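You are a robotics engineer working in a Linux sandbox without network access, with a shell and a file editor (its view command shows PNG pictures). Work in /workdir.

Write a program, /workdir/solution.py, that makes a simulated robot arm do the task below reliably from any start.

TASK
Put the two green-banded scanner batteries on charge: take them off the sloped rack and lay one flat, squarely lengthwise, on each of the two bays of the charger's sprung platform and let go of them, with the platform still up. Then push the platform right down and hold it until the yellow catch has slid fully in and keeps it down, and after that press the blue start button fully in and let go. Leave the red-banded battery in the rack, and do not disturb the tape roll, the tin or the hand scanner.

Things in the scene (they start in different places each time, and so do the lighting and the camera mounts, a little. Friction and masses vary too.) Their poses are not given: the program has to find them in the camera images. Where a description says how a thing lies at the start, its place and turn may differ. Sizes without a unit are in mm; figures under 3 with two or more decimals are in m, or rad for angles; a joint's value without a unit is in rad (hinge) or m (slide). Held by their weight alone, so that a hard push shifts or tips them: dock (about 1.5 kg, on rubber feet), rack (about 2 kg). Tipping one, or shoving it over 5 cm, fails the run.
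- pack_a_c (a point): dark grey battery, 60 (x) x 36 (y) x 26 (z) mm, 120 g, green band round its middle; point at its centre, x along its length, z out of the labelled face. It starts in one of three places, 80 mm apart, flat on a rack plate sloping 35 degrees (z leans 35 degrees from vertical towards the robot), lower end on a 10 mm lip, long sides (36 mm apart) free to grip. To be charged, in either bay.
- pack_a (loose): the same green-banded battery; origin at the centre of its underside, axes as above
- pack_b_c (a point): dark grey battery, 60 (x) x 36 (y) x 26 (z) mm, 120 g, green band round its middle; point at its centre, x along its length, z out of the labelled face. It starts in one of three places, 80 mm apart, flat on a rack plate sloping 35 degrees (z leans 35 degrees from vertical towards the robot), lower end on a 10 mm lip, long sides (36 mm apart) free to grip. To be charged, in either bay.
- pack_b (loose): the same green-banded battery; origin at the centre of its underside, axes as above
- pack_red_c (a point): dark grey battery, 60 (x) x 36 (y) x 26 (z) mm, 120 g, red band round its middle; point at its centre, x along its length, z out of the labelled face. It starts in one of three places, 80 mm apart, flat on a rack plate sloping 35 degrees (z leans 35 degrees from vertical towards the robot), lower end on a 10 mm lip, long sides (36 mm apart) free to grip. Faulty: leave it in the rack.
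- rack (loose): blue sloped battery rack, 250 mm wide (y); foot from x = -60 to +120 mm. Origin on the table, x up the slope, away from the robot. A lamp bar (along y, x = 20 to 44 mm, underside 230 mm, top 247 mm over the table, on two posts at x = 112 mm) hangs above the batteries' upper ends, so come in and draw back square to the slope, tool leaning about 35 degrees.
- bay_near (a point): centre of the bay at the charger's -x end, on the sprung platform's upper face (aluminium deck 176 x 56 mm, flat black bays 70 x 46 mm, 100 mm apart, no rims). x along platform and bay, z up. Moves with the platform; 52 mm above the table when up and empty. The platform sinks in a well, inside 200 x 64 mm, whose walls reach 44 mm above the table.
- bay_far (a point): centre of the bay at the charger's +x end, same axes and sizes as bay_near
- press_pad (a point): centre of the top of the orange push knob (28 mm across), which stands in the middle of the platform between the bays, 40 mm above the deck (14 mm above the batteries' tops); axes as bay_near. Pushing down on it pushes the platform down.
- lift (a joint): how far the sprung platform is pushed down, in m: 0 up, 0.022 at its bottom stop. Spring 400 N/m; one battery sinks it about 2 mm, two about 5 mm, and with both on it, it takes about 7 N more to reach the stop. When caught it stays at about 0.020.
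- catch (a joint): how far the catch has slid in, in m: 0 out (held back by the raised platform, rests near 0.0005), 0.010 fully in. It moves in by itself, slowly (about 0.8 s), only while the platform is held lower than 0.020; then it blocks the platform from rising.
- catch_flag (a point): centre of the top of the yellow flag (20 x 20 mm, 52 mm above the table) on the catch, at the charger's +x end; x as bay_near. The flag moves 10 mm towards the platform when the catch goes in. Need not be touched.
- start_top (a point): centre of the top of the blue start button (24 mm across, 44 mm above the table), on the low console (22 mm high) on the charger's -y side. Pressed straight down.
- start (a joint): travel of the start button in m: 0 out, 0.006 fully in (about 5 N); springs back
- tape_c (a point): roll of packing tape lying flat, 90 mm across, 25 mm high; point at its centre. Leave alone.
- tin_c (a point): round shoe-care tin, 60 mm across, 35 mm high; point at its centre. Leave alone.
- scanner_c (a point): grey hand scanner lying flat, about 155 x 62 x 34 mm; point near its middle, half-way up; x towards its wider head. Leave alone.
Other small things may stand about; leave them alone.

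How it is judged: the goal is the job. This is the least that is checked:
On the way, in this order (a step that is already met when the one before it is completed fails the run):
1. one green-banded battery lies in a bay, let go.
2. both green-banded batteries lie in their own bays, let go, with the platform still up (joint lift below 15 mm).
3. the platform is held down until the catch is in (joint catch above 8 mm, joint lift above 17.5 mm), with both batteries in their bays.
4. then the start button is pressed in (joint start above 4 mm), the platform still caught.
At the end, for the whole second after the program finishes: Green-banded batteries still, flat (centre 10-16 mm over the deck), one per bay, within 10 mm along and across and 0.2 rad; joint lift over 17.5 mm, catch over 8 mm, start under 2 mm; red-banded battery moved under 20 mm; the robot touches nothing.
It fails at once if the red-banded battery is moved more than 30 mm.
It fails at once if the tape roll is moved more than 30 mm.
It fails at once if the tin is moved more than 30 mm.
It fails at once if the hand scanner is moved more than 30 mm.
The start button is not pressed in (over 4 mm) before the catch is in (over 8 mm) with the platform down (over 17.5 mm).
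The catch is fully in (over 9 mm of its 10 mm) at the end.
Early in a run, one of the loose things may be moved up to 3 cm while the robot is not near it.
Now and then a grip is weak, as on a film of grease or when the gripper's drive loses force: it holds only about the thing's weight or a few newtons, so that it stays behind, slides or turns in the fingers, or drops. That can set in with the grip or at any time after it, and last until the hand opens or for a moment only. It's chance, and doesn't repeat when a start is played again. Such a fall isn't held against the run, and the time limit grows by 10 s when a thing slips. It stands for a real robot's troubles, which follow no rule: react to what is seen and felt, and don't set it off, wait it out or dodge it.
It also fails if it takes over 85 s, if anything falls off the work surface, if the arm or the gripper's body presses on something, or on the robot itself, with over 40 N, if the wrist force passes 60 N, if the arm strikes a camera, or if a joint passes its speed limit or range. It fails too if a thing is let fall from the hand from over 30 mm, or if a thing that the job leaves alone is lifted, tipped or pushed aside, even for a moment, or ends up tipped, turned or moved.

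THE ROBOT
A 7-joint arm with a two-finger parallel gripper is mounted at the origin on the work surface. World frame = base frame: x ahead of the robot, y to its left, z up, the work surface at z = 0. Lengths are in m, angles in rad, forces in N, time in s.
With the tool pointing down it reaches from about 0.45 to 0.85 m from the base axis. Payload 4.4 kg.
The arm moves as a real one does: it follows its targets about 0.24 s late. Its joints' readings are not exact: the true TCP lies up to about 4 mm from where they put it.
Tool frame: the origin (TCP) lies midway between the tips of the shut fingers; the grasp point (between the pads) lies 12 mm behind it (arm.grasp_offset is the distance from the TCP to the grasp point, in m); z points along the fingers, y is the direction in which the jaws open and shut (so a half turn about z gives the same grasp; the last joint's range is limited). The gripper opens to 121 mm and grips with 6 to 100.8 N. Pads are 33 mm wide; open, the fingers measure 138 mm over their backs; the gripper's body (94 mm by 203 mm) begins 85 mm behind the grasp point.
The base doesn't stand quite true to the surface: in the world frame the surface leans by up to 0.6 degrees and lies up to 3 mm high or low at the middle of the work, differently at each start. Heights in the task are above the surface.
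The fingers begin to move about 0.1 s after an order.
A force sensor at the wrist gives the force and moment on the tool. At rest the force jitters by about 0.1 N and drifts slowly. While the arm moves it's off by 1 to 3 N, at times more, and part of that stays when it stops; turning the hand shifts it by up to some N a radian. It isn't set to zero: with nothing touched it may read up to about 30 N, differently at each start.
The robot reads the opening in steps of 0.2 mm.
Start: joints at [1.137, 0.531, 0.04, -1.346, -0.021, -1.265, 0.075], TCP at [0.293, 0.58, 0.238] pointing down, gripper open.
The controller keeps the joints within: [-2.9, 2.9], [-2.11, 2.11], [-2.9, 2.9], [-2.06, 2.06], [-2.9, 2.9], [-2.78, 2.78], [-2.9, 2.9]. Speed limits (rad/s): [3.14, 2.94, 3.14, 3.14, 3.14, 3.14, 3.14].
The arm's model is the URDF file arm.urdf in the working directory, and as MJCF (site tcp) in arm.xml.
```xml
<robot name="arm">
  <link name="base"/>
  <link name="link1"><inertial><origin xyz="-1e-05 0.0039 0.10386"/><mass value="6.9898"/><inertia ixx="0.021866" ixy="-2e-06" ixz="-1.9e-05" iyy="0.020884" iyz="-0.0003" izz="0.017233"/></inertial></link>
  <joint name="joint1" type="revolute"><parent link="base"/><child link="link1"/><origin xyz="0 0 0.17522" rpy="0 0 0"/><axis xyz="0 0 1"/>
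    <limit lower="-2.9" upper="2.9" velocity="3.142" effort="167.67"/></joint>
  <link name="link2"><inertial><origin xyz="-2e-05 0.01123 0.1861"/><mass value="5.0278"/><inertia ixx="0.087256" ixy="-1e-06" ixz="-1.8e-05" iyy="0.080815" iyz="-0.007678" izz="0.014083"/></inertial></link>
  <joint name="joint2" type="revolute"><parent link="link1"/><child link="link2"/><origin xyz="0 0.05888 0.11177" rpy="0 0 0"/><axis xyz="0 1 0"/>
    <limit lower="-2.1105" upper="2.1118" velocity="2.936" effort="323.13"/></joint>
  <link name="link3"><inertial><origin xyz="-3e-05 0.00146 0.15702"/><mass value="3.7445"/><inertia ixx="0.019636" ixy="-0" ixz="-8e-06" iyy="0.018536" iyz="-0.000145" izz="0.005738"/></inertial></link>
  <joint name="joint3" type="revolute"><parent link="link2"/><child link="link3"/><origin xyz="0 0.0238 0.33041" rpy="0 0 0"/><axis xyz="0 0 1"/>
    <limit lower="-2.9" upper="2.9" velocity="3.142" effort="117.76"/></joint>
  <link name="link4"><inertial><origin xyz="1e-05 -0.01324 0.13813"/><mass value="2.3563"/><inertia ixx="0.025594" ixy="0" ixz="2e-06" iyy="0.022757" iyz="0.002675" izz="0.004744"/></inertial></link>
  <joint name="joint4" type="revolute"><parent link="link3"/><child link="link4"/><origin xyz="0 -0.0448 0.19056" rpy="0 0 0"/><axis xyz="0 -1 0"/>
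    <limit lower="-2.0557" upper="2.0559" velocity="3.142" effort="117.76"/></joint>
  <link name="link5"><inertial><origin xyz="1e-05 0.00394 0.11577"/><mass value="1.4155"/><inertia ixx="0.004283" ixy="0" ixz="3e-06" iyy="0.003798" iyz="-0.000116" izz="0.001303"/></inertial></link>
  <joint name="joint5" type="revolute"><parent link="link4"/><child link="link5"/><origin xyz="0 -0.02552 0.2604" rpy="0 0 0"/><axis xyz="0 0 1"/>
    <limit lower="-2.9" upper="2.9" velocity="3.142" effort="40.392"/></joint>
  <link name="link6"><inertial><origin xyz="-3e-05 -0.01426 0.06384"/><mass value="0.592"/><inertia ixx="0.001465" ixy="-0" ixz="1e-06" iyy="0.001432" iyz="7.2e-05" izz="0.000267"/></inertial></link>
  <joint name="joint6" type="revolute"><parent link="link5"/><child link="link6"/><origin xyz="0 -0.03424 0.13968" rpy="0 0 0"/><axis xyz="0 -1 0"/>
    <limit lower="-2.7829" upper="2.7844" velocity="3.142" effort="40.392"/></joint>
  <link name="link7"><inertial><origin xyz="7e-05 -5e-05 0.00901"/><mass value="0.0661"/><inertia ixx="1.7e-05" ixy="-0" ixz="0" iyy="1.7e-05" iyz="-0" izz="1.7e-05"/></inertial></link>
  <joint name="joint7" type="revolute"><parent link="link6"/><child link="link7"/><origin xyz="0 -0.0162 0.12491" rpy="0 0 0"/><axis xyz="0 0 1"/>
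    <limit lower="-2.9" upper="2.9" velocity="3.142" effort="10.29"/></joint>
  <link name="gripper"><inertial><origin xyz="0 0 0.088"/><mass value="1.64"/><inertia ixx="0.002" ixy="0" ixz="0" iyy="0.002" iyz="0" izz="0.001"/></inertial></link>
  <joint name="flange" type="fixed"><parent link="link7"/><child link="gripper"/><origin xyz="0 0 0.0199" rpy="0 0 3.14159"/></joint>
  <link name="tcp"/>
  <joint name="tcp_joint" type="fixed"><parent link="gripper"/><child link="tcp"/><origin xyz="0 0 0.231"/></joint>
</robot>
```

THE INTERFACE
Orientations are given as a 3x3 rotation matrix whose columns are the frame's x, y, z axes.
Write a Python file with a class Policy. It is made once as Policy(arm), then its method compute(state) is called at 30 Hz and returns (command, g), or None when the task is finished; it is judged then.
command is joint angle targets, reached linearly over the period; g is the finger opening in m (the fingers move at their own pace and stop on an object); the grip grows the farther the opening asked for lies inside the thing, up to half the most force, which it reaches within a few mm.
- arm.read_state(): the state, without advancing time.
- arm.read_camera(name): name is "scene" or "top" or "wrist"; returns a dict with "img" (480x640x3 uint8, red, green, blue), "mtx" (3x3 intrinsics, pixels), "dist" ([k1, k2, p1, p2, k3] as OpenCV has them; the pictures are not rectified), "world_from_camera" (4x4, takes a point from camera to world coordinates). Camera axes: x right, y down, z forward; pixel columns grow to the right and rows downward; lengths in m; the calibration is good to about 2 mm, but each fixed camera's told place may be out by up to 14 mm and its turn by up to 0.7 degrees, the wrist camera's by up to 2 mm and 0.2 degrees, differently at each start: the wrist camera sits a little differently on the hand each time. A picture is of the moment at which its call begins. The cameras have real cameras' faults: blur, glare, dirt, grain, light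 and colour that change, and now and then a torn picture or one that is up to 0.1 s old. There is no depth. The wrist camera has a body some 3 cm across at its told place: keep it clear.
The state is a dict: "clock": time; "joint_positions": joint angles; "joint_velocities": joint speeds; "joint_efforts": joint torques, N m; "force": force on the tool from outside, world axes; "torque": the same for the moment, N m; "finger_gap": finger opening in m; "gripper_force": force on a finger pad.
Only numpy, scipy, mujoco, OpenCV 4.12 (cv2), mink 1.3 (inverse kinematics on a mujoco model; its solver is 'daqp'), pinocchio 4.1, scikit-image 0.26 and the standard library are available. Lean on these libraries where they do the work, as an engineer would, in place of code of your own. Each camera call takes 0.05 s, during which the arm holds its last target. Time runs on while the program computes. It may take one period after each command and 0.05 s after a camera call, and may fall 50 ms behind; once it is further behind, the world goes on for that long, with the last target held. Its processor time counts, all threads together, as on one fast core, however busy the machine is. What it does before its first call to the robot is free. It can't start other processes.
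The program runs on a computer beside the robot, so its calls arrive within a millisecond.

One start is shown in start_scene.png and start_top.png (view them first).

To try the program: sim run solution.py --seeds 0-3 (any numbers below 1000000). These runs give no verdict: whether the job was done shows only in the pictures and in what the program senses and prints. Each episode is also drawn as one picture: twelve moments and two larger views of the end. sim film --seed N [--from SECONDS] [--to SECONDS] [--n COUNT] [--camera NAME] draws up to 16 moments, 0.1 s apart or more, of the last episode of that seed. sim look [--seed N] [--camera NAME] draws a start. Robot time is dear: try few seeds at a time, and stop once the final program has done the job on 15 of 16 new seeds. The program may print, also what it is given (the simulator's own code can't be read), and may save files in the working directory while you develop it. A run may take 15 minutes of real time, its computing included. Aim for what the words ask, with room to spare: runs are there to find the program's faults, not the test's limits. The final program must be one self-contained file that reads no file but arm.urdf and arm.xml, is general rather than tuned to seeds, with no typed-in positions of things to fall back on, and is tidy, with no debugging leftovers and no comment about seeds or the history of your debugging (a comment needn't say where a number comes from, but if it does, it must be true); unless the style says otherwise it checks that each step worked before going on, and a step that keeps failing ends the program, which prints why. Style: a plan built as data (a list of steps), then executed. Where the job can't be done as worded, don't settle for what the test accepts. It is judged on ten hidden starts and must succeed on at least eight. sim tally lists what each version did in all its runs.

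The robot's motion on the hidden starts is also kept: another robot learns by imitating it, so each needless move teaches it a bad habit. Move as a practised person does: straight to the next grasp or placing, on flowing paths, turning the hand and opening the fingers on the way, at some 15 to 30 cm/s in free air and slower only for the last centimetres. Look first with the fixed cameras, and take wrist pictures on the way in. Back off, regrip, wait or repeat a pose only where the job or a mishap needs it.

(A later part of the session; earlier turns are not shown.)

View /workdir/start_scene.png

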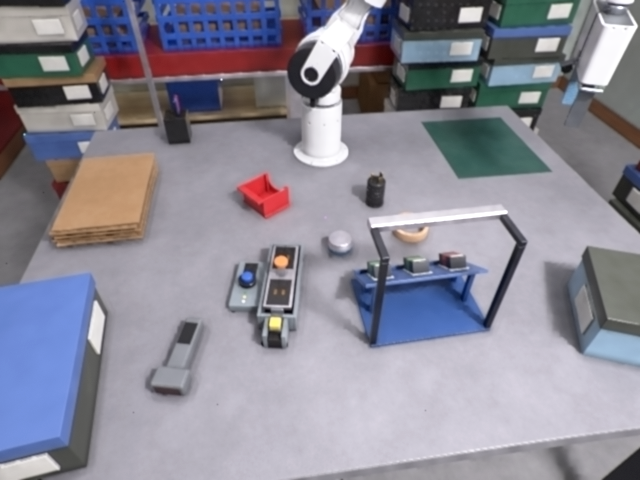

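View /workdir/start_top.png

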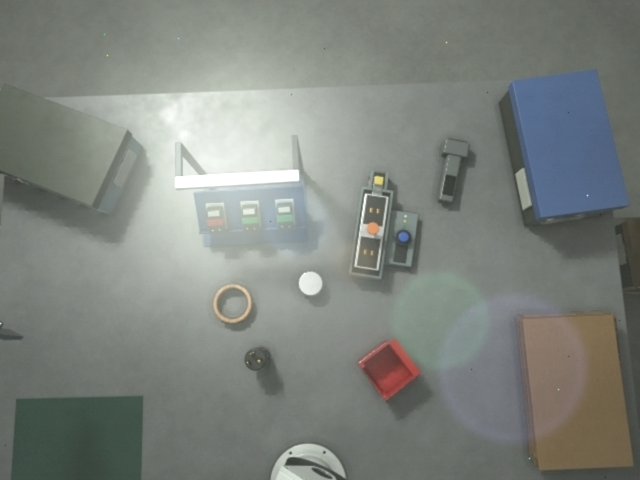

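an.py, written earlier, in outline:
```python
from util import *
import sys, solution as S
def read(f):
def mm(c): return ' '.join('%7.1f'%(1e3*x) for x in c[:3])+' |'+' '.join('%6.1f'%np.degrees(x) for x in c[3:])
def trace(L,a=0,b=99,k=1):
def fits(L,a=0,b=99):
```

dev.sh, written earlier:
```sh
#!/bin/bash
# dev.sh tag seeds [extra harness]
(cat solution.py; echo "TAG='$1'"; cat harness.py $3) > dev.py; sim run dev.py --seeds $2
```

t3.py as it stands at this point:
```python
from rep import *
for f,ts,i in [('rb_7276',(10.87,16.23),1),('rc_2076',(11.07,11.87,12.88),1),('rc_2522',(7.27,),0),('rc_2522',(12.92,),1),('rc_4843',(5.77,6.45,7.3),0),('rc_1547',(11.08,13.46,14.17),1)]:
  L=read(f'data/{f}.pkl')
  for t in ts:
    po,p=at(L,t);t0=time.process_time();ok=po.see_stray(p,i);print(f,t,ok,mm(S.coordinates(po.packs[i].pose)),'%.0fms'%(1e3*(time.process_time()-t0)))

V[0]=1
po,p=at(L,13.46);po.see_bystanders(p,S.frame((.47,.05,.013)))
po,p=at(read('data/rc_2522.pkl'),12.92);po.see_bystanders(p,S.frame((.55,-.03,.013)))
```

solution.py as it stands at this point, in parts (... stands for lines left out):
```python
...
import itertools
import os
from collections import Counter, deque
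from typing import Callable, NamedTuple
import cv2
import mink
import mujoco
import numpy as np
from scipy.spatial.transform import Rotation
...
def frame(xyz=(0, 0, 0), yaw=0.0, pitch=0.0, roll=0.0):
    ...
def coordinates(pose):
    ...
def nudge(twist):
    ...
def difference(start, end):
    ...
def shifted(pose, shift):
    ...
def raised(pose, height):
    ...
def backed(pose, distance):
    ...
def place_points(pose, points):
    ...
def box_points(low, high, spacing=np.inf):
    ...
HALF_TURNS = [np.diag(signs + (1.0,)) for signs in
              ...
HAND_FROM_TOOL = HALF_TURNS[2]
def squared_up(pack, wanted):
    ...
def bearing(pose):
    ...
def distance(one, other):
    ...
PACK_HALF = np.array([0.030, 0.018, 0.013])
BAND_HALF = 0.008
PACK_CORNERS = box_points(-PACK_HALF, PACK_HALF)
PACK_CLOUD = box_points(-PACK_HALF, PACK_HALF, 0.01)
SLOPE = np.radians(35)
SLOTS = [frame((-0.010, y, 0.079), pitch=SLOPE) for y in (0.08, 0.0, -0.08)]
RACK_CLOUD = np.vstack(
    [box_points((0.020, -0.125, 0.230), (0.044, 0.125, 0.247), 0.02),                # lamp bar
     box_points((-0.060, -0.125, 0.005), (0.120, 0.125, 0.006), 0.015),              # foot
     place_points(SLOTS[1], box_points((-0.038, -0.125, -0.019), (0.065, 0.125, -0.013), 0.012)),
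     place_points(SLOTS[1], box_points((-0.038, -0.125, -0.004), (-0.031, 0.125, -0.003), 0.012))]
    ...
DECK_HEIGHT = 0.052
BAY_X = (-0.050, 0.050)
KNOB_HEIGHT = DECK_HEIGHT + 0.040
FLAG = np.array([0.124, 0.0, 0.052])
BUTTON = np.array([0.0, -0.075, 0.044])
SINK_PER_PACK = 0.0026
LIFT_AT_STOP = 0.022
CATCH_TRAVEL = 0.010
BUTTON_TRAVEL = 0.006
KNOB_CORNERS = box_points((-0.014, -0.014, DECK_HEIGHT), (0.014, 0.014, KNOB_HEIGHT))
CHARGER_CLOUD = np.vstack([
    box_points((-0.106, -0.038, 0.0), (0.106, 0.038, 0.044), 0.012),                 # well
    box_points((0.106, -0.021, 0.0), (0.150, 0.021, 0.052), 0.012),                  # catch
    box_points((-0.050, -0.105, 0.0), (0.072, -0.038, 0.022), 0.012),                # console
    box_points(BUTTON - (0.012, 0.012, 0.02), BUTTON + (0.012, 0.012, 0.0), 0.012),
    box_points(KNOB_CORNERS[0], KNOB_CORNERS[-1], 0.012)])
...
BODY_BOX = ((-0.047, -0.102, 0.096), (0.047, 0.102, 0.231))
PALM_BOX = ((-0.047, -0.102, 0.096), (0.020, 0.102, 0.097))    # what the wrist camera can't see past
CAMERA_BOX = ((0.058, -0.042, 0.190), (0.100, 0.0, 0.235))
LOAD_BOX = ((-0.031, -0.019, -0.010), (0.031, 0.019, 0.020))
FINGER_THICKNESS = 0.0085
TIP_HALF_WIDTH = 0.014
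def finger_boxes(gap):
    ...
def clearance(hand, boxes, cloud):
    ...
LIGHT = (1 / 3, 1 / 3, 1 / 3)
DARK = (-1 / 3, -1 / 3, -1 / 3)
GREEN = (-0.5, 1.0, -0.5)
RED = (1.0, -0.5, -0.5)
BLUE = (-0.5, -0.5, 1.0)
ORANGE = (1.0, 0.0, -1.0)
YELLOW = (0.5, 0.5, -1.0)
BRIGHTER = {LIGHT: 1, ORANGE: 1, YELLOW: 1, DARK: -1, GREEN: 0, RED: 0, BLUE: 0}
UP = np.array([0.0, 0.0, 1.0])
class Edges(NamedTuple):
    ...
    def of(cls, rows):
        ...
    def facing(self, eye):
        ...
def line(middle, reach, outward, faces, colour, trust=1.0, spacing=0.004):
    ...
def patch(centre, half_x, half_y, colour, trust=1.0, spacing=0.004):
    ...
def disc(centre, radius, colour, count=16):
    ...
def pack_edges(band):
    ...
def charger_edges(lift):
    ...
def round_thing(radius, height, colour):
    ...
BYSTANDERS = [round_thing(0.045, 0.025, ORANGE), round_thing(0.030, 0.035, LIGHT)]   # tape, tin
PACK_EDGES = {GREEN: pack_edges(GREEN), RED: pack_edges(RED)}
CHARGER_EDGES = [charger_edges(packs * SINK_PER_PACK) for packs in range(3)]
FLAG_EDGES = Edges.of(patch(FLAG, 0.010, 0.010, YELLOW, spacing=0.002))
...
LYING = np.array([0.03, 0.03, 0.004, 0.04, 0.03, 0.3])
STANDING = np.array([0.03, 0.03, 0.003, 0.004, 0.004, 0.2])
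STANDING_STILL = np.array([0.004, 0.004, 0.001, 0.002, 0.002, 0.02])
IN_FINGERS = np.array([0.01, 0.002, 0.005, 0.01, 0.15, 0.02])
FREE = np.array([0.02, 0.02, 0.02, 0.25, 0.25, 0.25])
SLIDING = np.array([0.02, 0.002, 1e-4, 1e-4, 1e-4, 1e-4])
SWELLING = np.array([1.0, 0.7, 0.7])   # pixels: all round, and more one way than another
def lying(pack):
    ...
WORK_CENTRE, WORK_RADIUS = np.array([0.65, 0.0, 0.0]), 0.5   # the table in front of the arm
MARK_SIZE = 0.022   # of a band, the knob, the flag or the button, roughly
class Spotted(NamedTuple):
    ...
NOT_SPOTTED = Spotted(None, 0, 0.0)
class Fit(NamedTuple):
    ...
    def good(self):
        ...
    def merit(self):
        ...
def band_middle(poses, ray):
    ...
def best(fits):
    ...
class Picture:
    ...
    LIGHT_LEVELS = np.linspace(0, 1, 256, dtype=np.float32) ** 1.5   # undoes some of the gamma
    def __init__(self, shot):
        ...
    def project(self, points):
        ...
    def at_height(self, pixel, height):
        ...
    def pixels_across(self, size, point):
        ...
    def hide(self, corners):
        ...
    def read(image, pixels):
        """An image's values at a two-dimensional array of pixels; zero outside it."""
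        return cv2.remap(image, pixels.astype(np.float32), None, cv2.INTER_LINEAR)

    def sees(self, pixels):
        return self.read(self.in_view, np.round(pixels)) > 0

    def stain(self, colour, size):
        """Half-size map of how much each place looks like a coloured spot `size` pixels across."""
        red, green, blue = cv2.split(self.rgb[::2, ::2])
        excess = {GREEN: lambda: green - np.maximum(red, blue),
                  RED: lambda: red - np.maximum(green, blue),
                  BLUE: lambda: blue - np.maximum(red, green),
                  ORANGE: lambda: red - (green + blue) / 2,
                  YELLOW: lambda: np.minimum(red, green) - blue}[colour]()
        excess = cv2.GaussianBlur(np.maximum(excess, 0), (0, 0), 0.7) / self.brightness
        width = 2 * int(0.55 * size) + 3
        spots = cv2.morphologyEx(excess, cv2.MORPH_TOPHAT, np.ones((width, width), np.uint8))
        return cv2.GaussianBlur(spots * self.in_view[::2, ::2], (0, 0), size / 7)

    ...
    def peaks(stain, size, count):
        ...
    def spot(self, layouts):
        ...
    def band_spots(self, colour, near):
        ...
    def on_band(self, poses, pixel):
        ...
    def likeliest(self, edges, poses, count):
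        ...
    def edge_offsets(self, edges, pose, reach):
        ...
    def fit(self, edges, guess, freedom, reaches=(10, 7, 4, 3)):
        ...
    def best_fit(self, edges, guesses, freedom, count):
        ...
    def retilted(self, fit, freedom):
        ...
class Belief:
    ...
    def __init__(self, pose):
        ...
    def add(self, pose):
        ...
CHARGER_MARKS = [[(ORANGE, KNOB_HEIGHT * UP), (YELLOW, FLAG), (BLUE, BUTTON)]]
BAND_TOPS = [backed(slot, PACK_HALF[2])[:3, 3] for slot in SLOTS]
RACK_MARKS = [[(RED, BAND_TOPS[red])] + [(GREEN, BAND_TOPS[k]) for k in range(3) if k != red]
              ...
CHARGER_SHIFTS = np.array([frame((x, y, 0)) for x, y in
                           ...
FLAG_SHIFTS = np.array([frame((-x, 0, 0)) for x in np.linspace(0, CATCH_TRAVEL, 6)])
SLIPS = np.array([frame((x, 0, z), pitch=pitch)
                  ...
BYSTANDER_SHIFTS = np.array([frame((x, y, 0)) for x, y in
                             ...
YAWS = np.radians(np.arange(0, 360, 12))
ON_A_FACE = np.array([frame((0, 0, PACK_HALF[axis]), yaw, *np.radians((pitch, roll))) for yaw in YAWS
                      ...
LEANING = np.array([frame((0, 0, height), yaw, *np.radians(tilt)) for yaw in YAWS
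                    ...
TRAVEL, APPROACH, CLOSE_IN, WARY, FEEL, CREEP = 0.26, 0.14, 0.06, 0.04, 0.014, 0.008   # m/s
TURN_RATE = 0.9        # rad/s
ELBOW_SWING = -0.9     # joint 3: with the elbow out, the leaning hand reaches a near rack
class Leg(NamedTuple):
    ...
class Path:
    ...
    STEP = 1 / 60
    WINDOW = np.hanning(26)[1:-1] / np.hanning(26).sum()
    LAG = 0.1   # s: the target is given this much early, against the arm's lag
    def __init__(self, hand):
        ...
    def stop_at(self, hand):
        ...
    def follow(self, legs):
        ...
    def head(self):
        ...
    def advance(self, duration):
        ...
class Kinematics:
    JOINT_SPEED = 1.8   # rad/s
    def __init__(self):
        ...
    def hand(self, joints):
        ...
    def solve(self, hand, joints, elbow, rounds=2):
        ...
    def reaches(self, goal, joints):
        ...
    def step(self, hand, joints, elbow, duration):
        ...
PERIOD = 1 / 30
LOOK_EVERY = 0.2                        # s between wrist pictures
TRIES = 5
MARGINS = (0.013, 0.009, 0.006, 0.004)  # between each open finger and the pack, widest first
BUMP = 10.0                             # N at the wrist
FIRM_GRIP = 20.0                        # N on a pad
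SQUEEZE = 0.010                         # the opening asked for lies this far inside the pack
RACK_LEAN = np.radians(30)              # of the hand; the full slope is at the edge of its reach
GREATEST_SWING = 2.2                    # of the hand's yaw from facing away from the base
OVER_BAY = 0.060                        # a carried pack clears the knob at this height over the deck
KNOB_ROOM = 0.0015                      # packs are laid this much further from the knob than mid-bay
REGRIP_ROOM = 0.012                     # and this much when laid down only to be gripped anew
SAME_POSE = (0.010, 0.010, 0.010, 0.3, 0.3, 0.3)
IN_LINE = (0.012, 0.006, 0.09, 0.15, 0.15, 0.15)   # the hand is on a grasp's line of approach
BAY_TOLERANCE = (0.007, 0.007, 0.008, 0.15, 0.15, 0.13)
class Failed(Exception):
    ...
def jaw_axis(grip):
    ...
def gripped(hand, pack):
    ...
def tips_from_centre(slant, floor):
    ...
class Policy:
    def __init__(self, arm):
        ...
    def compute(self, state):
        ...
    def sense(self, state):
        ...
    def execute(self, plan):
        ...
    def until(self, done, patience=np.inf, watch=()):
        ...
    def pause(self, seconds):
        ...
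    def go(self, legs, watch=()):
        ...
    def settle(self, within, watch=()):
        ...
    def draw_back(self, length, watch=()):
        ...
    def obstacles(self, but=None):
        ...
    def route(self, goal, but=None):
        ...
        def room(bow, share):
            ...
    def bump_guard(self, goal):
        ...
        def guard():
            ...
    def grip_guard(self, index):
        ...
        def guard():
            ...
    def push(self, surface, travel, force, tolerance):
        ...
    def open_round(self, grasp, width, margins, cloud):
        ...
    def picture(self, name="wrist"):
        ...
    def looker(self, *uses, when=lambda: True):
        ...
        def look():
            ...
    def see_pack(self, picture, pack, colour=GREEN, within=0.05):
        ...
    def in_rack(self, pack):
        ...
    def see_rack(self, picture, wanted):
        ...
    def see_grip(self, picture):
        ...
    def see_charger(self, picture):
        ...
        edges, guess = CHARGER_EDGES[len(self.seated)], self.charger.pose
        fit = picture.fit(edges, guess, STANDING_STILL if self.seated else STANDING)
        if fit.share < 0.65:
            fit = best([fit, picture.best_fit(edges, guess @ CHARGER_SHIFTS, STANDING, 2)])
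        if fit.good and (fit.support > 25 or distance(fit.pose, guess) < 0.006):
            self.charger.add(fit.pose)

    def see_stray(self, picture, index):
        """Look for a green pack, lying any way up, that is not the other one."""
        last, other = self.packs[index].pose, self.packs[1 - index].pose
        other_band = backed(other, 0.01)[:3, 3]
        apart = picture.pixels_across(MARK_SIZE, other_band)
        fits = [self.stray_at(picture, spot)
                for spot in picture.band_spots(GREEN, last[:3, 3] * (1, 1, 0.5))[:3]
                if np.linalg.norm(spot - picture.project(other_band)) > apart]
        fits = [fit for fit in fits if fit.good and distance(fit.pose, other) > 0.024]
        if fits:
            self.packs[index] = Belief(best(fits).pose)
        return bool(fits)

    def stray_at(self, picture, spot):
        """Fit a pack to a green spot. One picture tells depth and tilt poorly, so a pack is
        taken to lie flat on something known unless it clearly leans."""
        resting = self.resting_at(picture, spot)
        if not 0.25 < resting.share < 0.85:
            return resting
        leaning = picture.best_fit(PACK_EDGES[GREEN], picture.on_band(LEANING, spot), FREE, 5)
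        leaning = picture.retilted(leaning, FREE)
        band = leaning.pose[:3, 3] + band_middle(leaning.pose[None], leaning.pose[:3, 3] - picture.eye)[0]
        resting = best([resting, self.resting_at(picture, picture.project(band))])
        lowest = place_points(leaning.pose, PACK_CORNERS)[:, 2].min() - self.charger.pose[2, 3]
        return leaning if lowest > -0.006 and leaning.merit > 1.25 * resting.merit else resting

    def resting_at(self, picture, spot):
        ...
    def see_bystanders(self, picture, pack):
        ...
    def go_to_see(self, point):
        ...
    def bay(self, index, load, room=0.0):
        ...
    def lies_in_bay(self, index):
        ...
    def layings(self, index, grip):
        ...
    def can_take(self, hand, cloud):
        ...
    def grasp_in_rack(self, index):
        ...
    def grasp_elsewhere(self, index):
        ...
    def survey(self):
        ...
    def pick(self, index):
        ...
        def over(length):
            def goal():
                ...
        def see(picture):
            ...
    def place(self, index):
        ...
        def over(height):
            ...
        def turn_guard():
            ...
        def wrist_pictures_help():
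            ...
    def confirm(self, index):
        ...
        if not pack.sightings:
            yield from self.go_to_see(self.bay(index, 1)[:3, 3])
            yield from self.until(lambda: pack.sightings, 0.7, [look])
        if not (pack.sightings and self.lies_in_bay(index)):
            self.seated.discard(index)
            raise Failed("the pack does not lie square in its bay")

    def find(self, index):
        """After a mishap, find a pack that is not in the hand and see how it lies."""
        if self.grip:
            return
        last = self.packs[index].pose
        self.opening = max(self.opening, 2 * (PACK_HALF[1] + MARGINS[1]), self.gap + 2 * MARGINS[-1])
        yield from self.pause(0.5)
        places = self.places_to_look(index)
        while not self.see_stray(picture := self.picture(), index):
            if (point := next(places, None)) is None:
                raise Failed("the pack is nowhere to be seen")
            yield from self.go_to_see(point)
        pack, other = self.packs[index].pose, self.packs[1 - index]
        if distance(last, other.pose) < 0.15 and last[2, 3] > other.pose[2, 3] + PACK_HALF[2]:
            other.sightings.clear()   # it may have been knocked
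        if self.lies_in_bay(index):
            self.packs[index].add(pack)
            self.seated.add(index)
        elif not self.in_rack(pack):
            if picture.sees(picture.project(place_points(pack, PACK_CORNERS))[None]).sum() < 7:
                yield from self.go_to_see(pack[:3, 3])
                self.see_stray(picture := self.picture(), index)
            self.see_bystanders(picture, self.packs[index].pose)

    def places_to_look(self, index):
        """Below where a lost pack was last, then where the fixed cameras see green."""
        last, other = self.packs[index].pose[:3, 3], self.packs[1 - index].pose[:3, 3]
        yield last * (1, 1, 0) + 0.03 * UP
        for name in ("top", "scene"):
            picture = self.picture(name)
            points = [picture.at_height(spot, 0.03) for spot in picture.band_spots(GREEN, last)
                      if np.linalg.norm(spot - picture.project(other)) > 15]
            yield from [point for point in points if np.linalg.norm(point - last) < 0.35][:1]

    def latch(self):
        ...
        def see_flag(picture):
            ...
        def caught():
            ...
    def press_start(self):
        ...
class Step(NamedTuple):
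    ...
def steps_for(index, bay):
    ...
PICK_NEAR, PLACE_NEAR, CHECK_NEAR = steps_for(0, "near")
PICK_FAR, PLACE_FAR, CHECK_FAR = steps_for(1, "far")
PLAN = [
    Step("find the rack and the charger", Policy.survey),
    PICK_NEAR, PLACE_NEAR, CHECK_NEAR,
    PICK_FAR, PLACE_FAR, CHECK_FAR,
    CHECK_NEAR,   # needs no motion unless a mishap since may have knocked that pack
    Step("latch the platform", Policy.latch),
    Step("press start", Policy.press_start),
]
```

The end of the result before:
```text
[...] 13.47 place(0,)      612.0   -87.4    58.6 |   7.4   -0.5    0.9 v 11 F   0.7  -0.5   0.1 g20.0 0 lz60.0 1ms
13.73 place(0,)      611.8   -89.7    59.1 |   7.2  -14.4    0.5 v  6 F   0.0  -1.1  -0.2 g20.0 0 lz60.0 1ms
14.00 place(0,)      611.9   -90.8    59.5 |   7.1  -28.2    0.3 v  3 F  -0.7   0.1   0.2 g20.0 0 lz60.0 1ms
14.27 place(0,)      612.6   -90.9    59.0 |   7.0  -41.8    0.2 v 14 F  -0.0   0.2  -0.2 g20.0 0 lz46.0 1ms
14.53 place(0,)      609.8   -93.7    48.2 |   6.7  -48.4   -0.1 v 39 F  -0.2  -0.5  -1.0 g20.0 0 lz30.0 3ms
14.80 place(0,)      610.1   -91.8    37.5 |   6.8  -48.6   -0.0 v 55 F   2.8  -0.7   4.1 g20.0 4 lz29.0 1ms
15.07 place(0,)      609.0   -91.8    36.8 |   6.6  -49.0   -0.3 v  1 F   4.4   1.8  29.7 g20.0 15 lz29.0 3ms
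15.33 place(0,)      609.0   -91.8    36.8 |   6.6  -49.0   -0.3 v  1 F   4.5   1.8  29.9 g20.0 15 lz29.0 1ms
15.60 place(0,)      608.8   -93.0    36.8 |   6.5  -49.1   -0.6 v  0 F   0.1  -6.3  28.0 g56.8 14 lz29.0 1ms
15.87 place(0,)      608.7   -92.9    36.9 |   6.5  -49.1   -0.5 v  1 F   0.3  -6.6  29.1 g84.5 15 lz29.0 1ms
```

```bash
cd /workdir; python - <<'E'
s=open('solution.py').read()
def rep(a,b):
    global s
    assert s.count(a)==1,(s.count(a),a); s=s.replace(a,b)
def between(a,b,new):
    global s
    i=s.index(a); j=s.index(b,i); s=s[:i]+new+s[j:]
between("    def see_stray(","    def stray_at(",'''    def see_stray(self, picture, index):
        """The pose of a green pack, lying any way up, that is not the other one; or None."""
        last, other = self.packs[index].pose, self.packs[1 - index].pose
        picture.hide(place_points(other, 1.2 * PACK_CORNERS))
        spots = picture.band_spots(GREEN, last[:3, 3] * (1, 1, 0.5))
        fits = [self.stray_at(picture, spot) for spot in spots[:3]]
        fits = [fit for fit in fits if fit.good and fit.share > 0.62 and distance(fit.pose, other) > 0.024]
        return best(fits).pose if fits else None

''')
between("    def find(","    def places_to_look(",'''    def find(self, index):
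        """After a mishap, find a pack that is not in the hand and see how it lies."""
        if self.grip:
            return
        self.opening = max(self.opening, 2 * (PACK_HALF[1] + MARGINS[1]), self.gap + 2 * MARGINS[-1])
        yield from self.pause(0.5)
        last, other = self.packs[index].pose, self.packs[1 - index]
        if distance(last, other.pose) < 0.15 and last[2, 3] > other.pose[2, 3] + PACK_HALF[2]:
            other.sightings.clear()   # it may have been knocked
        for point in self.places_to_look(index):
            if point is not None:
                yield from self.go_to_see(point)
            pack = self.see_stray(picture := self.picture(), index)
            if pack is not None and not (self.in_rack(pack) or picture.shows(pack)):
                yield from self.go_to_see(pack[:3, 3])
                pack = self.see_stray(picture := self.picture(), index)
            if pack is not None:
                break
        else:
            raise Failed("the pack is nowhere to be seen")
        self.packs[index] = Belief(pack)
        if self.lies_in_bay(index):
            self.packs[index].add(pack)
            self.seated.add(index)
        elif not self.in_rack(pack):
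            self.see_bystanders(picture, pack)

''')
rep('''        """Below where a lost pack was last, then where the fixed cameras see green."""''','''        """For a lost pack: from here (None), where it fell, and where the fixed cameras see green."""''')
rep("        yield last * (1, 1, 0) + 0.03 * UP\n","        yield None\n        yield last * (1, 1, 0) + 0.03 * UP\n")
rep('''    def stain(self''','''    def shows(self, pack):
        """Whether nearly all of a pack is in view."""
        return self.sees(self.project(place_points(pack, PACK_CORNERS))[None]).sum() >= 7

    def stain(self''')
open('solution.py','w').write(s)
E
sed -i "s/ok=po.see_stray(p,i);print(f,t,ok,mm(S.coordinates(po.packs\[i\].pose))/ok=po.see_stray(p,i);print(f,t,ok is not None and mm(S.coordinates(ok))/; s/('rb_7276',(10.87,16.23),1),/('rb_7276',(10.87,16.23),1),('rg_7276',(14.87,),0),/" t3.py; sed -i '/^V\[0\]=1/,$d' t3.py; python t3.py
./dev.sh h 3-4 t_side.py;  python -c "
from an import *
for f in ('2924','7276'):
  L=read(f'data/rh_{f}.pkl');print(*[(r['st']['clock'],r['cur'],mm(S.coordinates(r['packs'][0])),mm(r['hand'])) for r,p in zip(L[1:],L) if r['cur']!=p['cur']][1:9],sep='\n')"
```

```text
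rb_7276 10.87   691.8    88.2    80.0 |  12.2   34.9   -1.4 78ms
rb_7276 16.23   635.5  -232.5    63.5 | -12.6    0.1   -0.1 340ms
rg_7276 14.87 False 541ms
rc_2076 11.07   596.0  -109.7    12.6 | -39.8   -0.0    0.0 457ms
rc_2076 11.87   595.7  -110.0    12.1 | -39.4    0.2    0.1 165ms
rc_2076 12.88   595.8  -111.8    12.3 | -38.9    0.0    0.1 84ms
rc_2522 7.27   414.1   -98.5    62.9 |  -8.9    0.1   -0.1 879ms
rc_2522 12.92   550.6   -53.1    14.5 |  -3.2   -0.0   -0.2 339ms
rc_4843 5.77 False 410ms
rc_4843 6.45   413.2   298.0    13.0 |  -2.6    0.0   -0.1 544ms
rc_4843 7.3   412.6   301.7    11.8 |  -7.3    0.3   -0.1 231ms
rc_1547 11.08 False 1044ms
rc_1547 13.46   469.4   150.6    14.2 |-175.0   -0.1 -180.0 161ms
rc_1547 14.17   469.3   150.8    14.2 |   5.4    0.1  180.0 96ms
seed 3: ran (53.85 s, 0.33 s of it while the program computed)
  peaks (forces smoothed over 0.04 s; joint_speed as a share of its limit): {'wrist_N': 19.15, 'joint_speed': 0.58}
  printed:
    data/rh_2924.pkl
    17.0 s: 'lay the pack in the near bay' failed: TEST
    25.2 s: 'check the near bay' failed: the pack does not lie square in its bay
    29.6 s: 'lay the pack in the near bay' failed: the pack has turned in the fingers
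    33.0 s: 'check the near bay' failed: the pack does not lie square in its bay
    Done after 52.5 s.
    0.0:survey() 0.0:pick(0,) 3.9:place(0,) 17.07:find(0,) 17.6:pick(0,) 21.11:place(0,) 25.18:confirm(0,) 25.21:find(0,) 25.74:pick(0,) 29.41:place(0,) 29.59:find(0,) 29.59:pick(0,) 29.59:place(0,) 32.96:confirm(0,) 32.99:find(0,) 33.52:pick(0,) 37.82:place(0,) 41.55:confirm(0,) 41.55:pick(1,) 44.67:place(1,) 47.5:confirm(1,) 47.5:confirm(0,) 47.5:latch() 50.02:press_start()
seed 4: ran (53.08 s, 0.44 s of it while the program computed)
  peaks (forces smoothed over 0.04 s; joint_speed as a share of its limit): {'wrist_N': 18.78, 'joint_speed': 0.59}
  printed:
    data/rh_7276.pkl
    17.3 s: 'lay the pack in the near bay' failed: TEST
    26.9 s: 'check the near bay' failed: the pack does not lie square in its bay
    30.5 s: 'lay the pack in the near bay' failed: the pack has turned in the fingers
    32.4 s: 'check the near bay' failed: the pack does not lie square in its bay
    Done after 51.8 s.
    0.0:survey() 0.0:pick(0,) 3.77:place(0,) 17.3:find(0,) 17.83:pick(0,) 21.3:place(0,) 24.65:confirm(0,) 26.88:find(0,) 27.42:pick(0,) 30.27:place(0,) 30.55:find(0,) 30.55:pick(0,) 30.55:place(0,) 32.37:confirm(0,) 32.4:find(0,) 32.93:pick(0,) 37.23:place(0,) 40.89:confirm(0,) 40.89:pick(1,) 44.08:place(1,) 46.94:confirm(1,) 46.94:confirm(0,) 46.94:latch() 49.24:press_start()
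seed 3 drawn, picture: /workdir/pics/film_46_3.png
seed 4 drawn, picture: /workdir/pics/film_46_4.png
2 run
(17.0667, 'find(0,)', '  610.0   -91.7   110.0 |   0.0    0.0    0.0', '  594.4   -91.9   125.7 |   2.8  -13.6    0.1')
(17.6, 'pick(0,)', '  606.0   -92.8    17.6 | 100.7   -0.3  -89.8', '  580.7   -91.6   130.0 |   0.1   -0.1    0.0')
(21.1083, 'place(0,)', '  614.6   -89.8    26.6 | 100.6    0.0  -89.7', '  620.6   -88.6    32.7 |  10.6  -45.1    0.0')
(25.175, 'confirm(0,)', '  490.2  -243.9    59.5 |-176.9   -0.0  179.0', '  491.7  -255.6    73.7 |  93.1   42.0   -0.0')
(25.2083, 'find(0,)', '  490.2  -243.9    59.5 |-176.9   -0.0  179.0', '  492.0  -258.3    76.7 |  93.1   42.0   -0.1')
(25.7417, 'pick(0,)', '  488.8  -238.6    57.6 |   2.8   -3.0  -39.0', '  492.8  -283.2   103.5 |  93.0   41.9   -0.0')
(29.4083, 'place(0,)', '  491.5  -248.7    75.1 |   3.9   -4.5  -37.6', '  491.6  -248.2    77.1 |  95.0  -13.6    4.6')
(32.9583, 'confirm(0,)', '  491.9  -243.9    61.1 | -85.8   -0.3    0.0', '  487.3  -244.5    75.2 |   4.8  -12.7    1.2')
(17.3, 'find(0,)', '  610.0   -68.6   110.0 |   0.0    0.0    0.0', '  594.5   -68.5   125.7 |   2.8  -13.6    0.0')
(17.8333, 'pick(0,)', '  606.8   -69.9    17.6 |  98.7   -0.0  -89.9', '  580.7   -68.4   130.0 |   0.1   -0.1    0.0')
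(21.3, 'place(0,)', '  603.8   -68.7    21.0 | 100.8   -1.1  -89.1', '  591.5   -70.8    31.1 |  11.4   29.2   -1.3')
(24.65, 'confirm(0,)', '  515.3  -205.2    65.4 |  78.4   -0.1   -0.2', '  542.4  -211.3    85.7 | -12.1  -58.6   -0.4')
(26.8833, 'find(0,)', '  515.3  -205.2    65.4 |  78.4   -0.1   -0.2', '  514.7  -202.9   220.1 | -21.5  -10.0    0.0')
(27.4167, 'pick(0,)', '  525.5  -207.2    50.9 |-102.5   -4.0 -142.0', '  514.7  -202.9   220.2 | -21.5  -10.0    0.0')
(30.2667, 'place(0,)', '  524.3  -206.4    64.4 |-102.8   -6.7 -143.4', '  524.1  -207.0    70.3 | -12.6   -1.4    6.7')
(32.3667, 'confirm(0,)', '  517.9  -210.6    61.2 |-101.1    0.3  179.8', '  514.7  -209.9    82.9 | -10.4   -8.8   -0.0')
```

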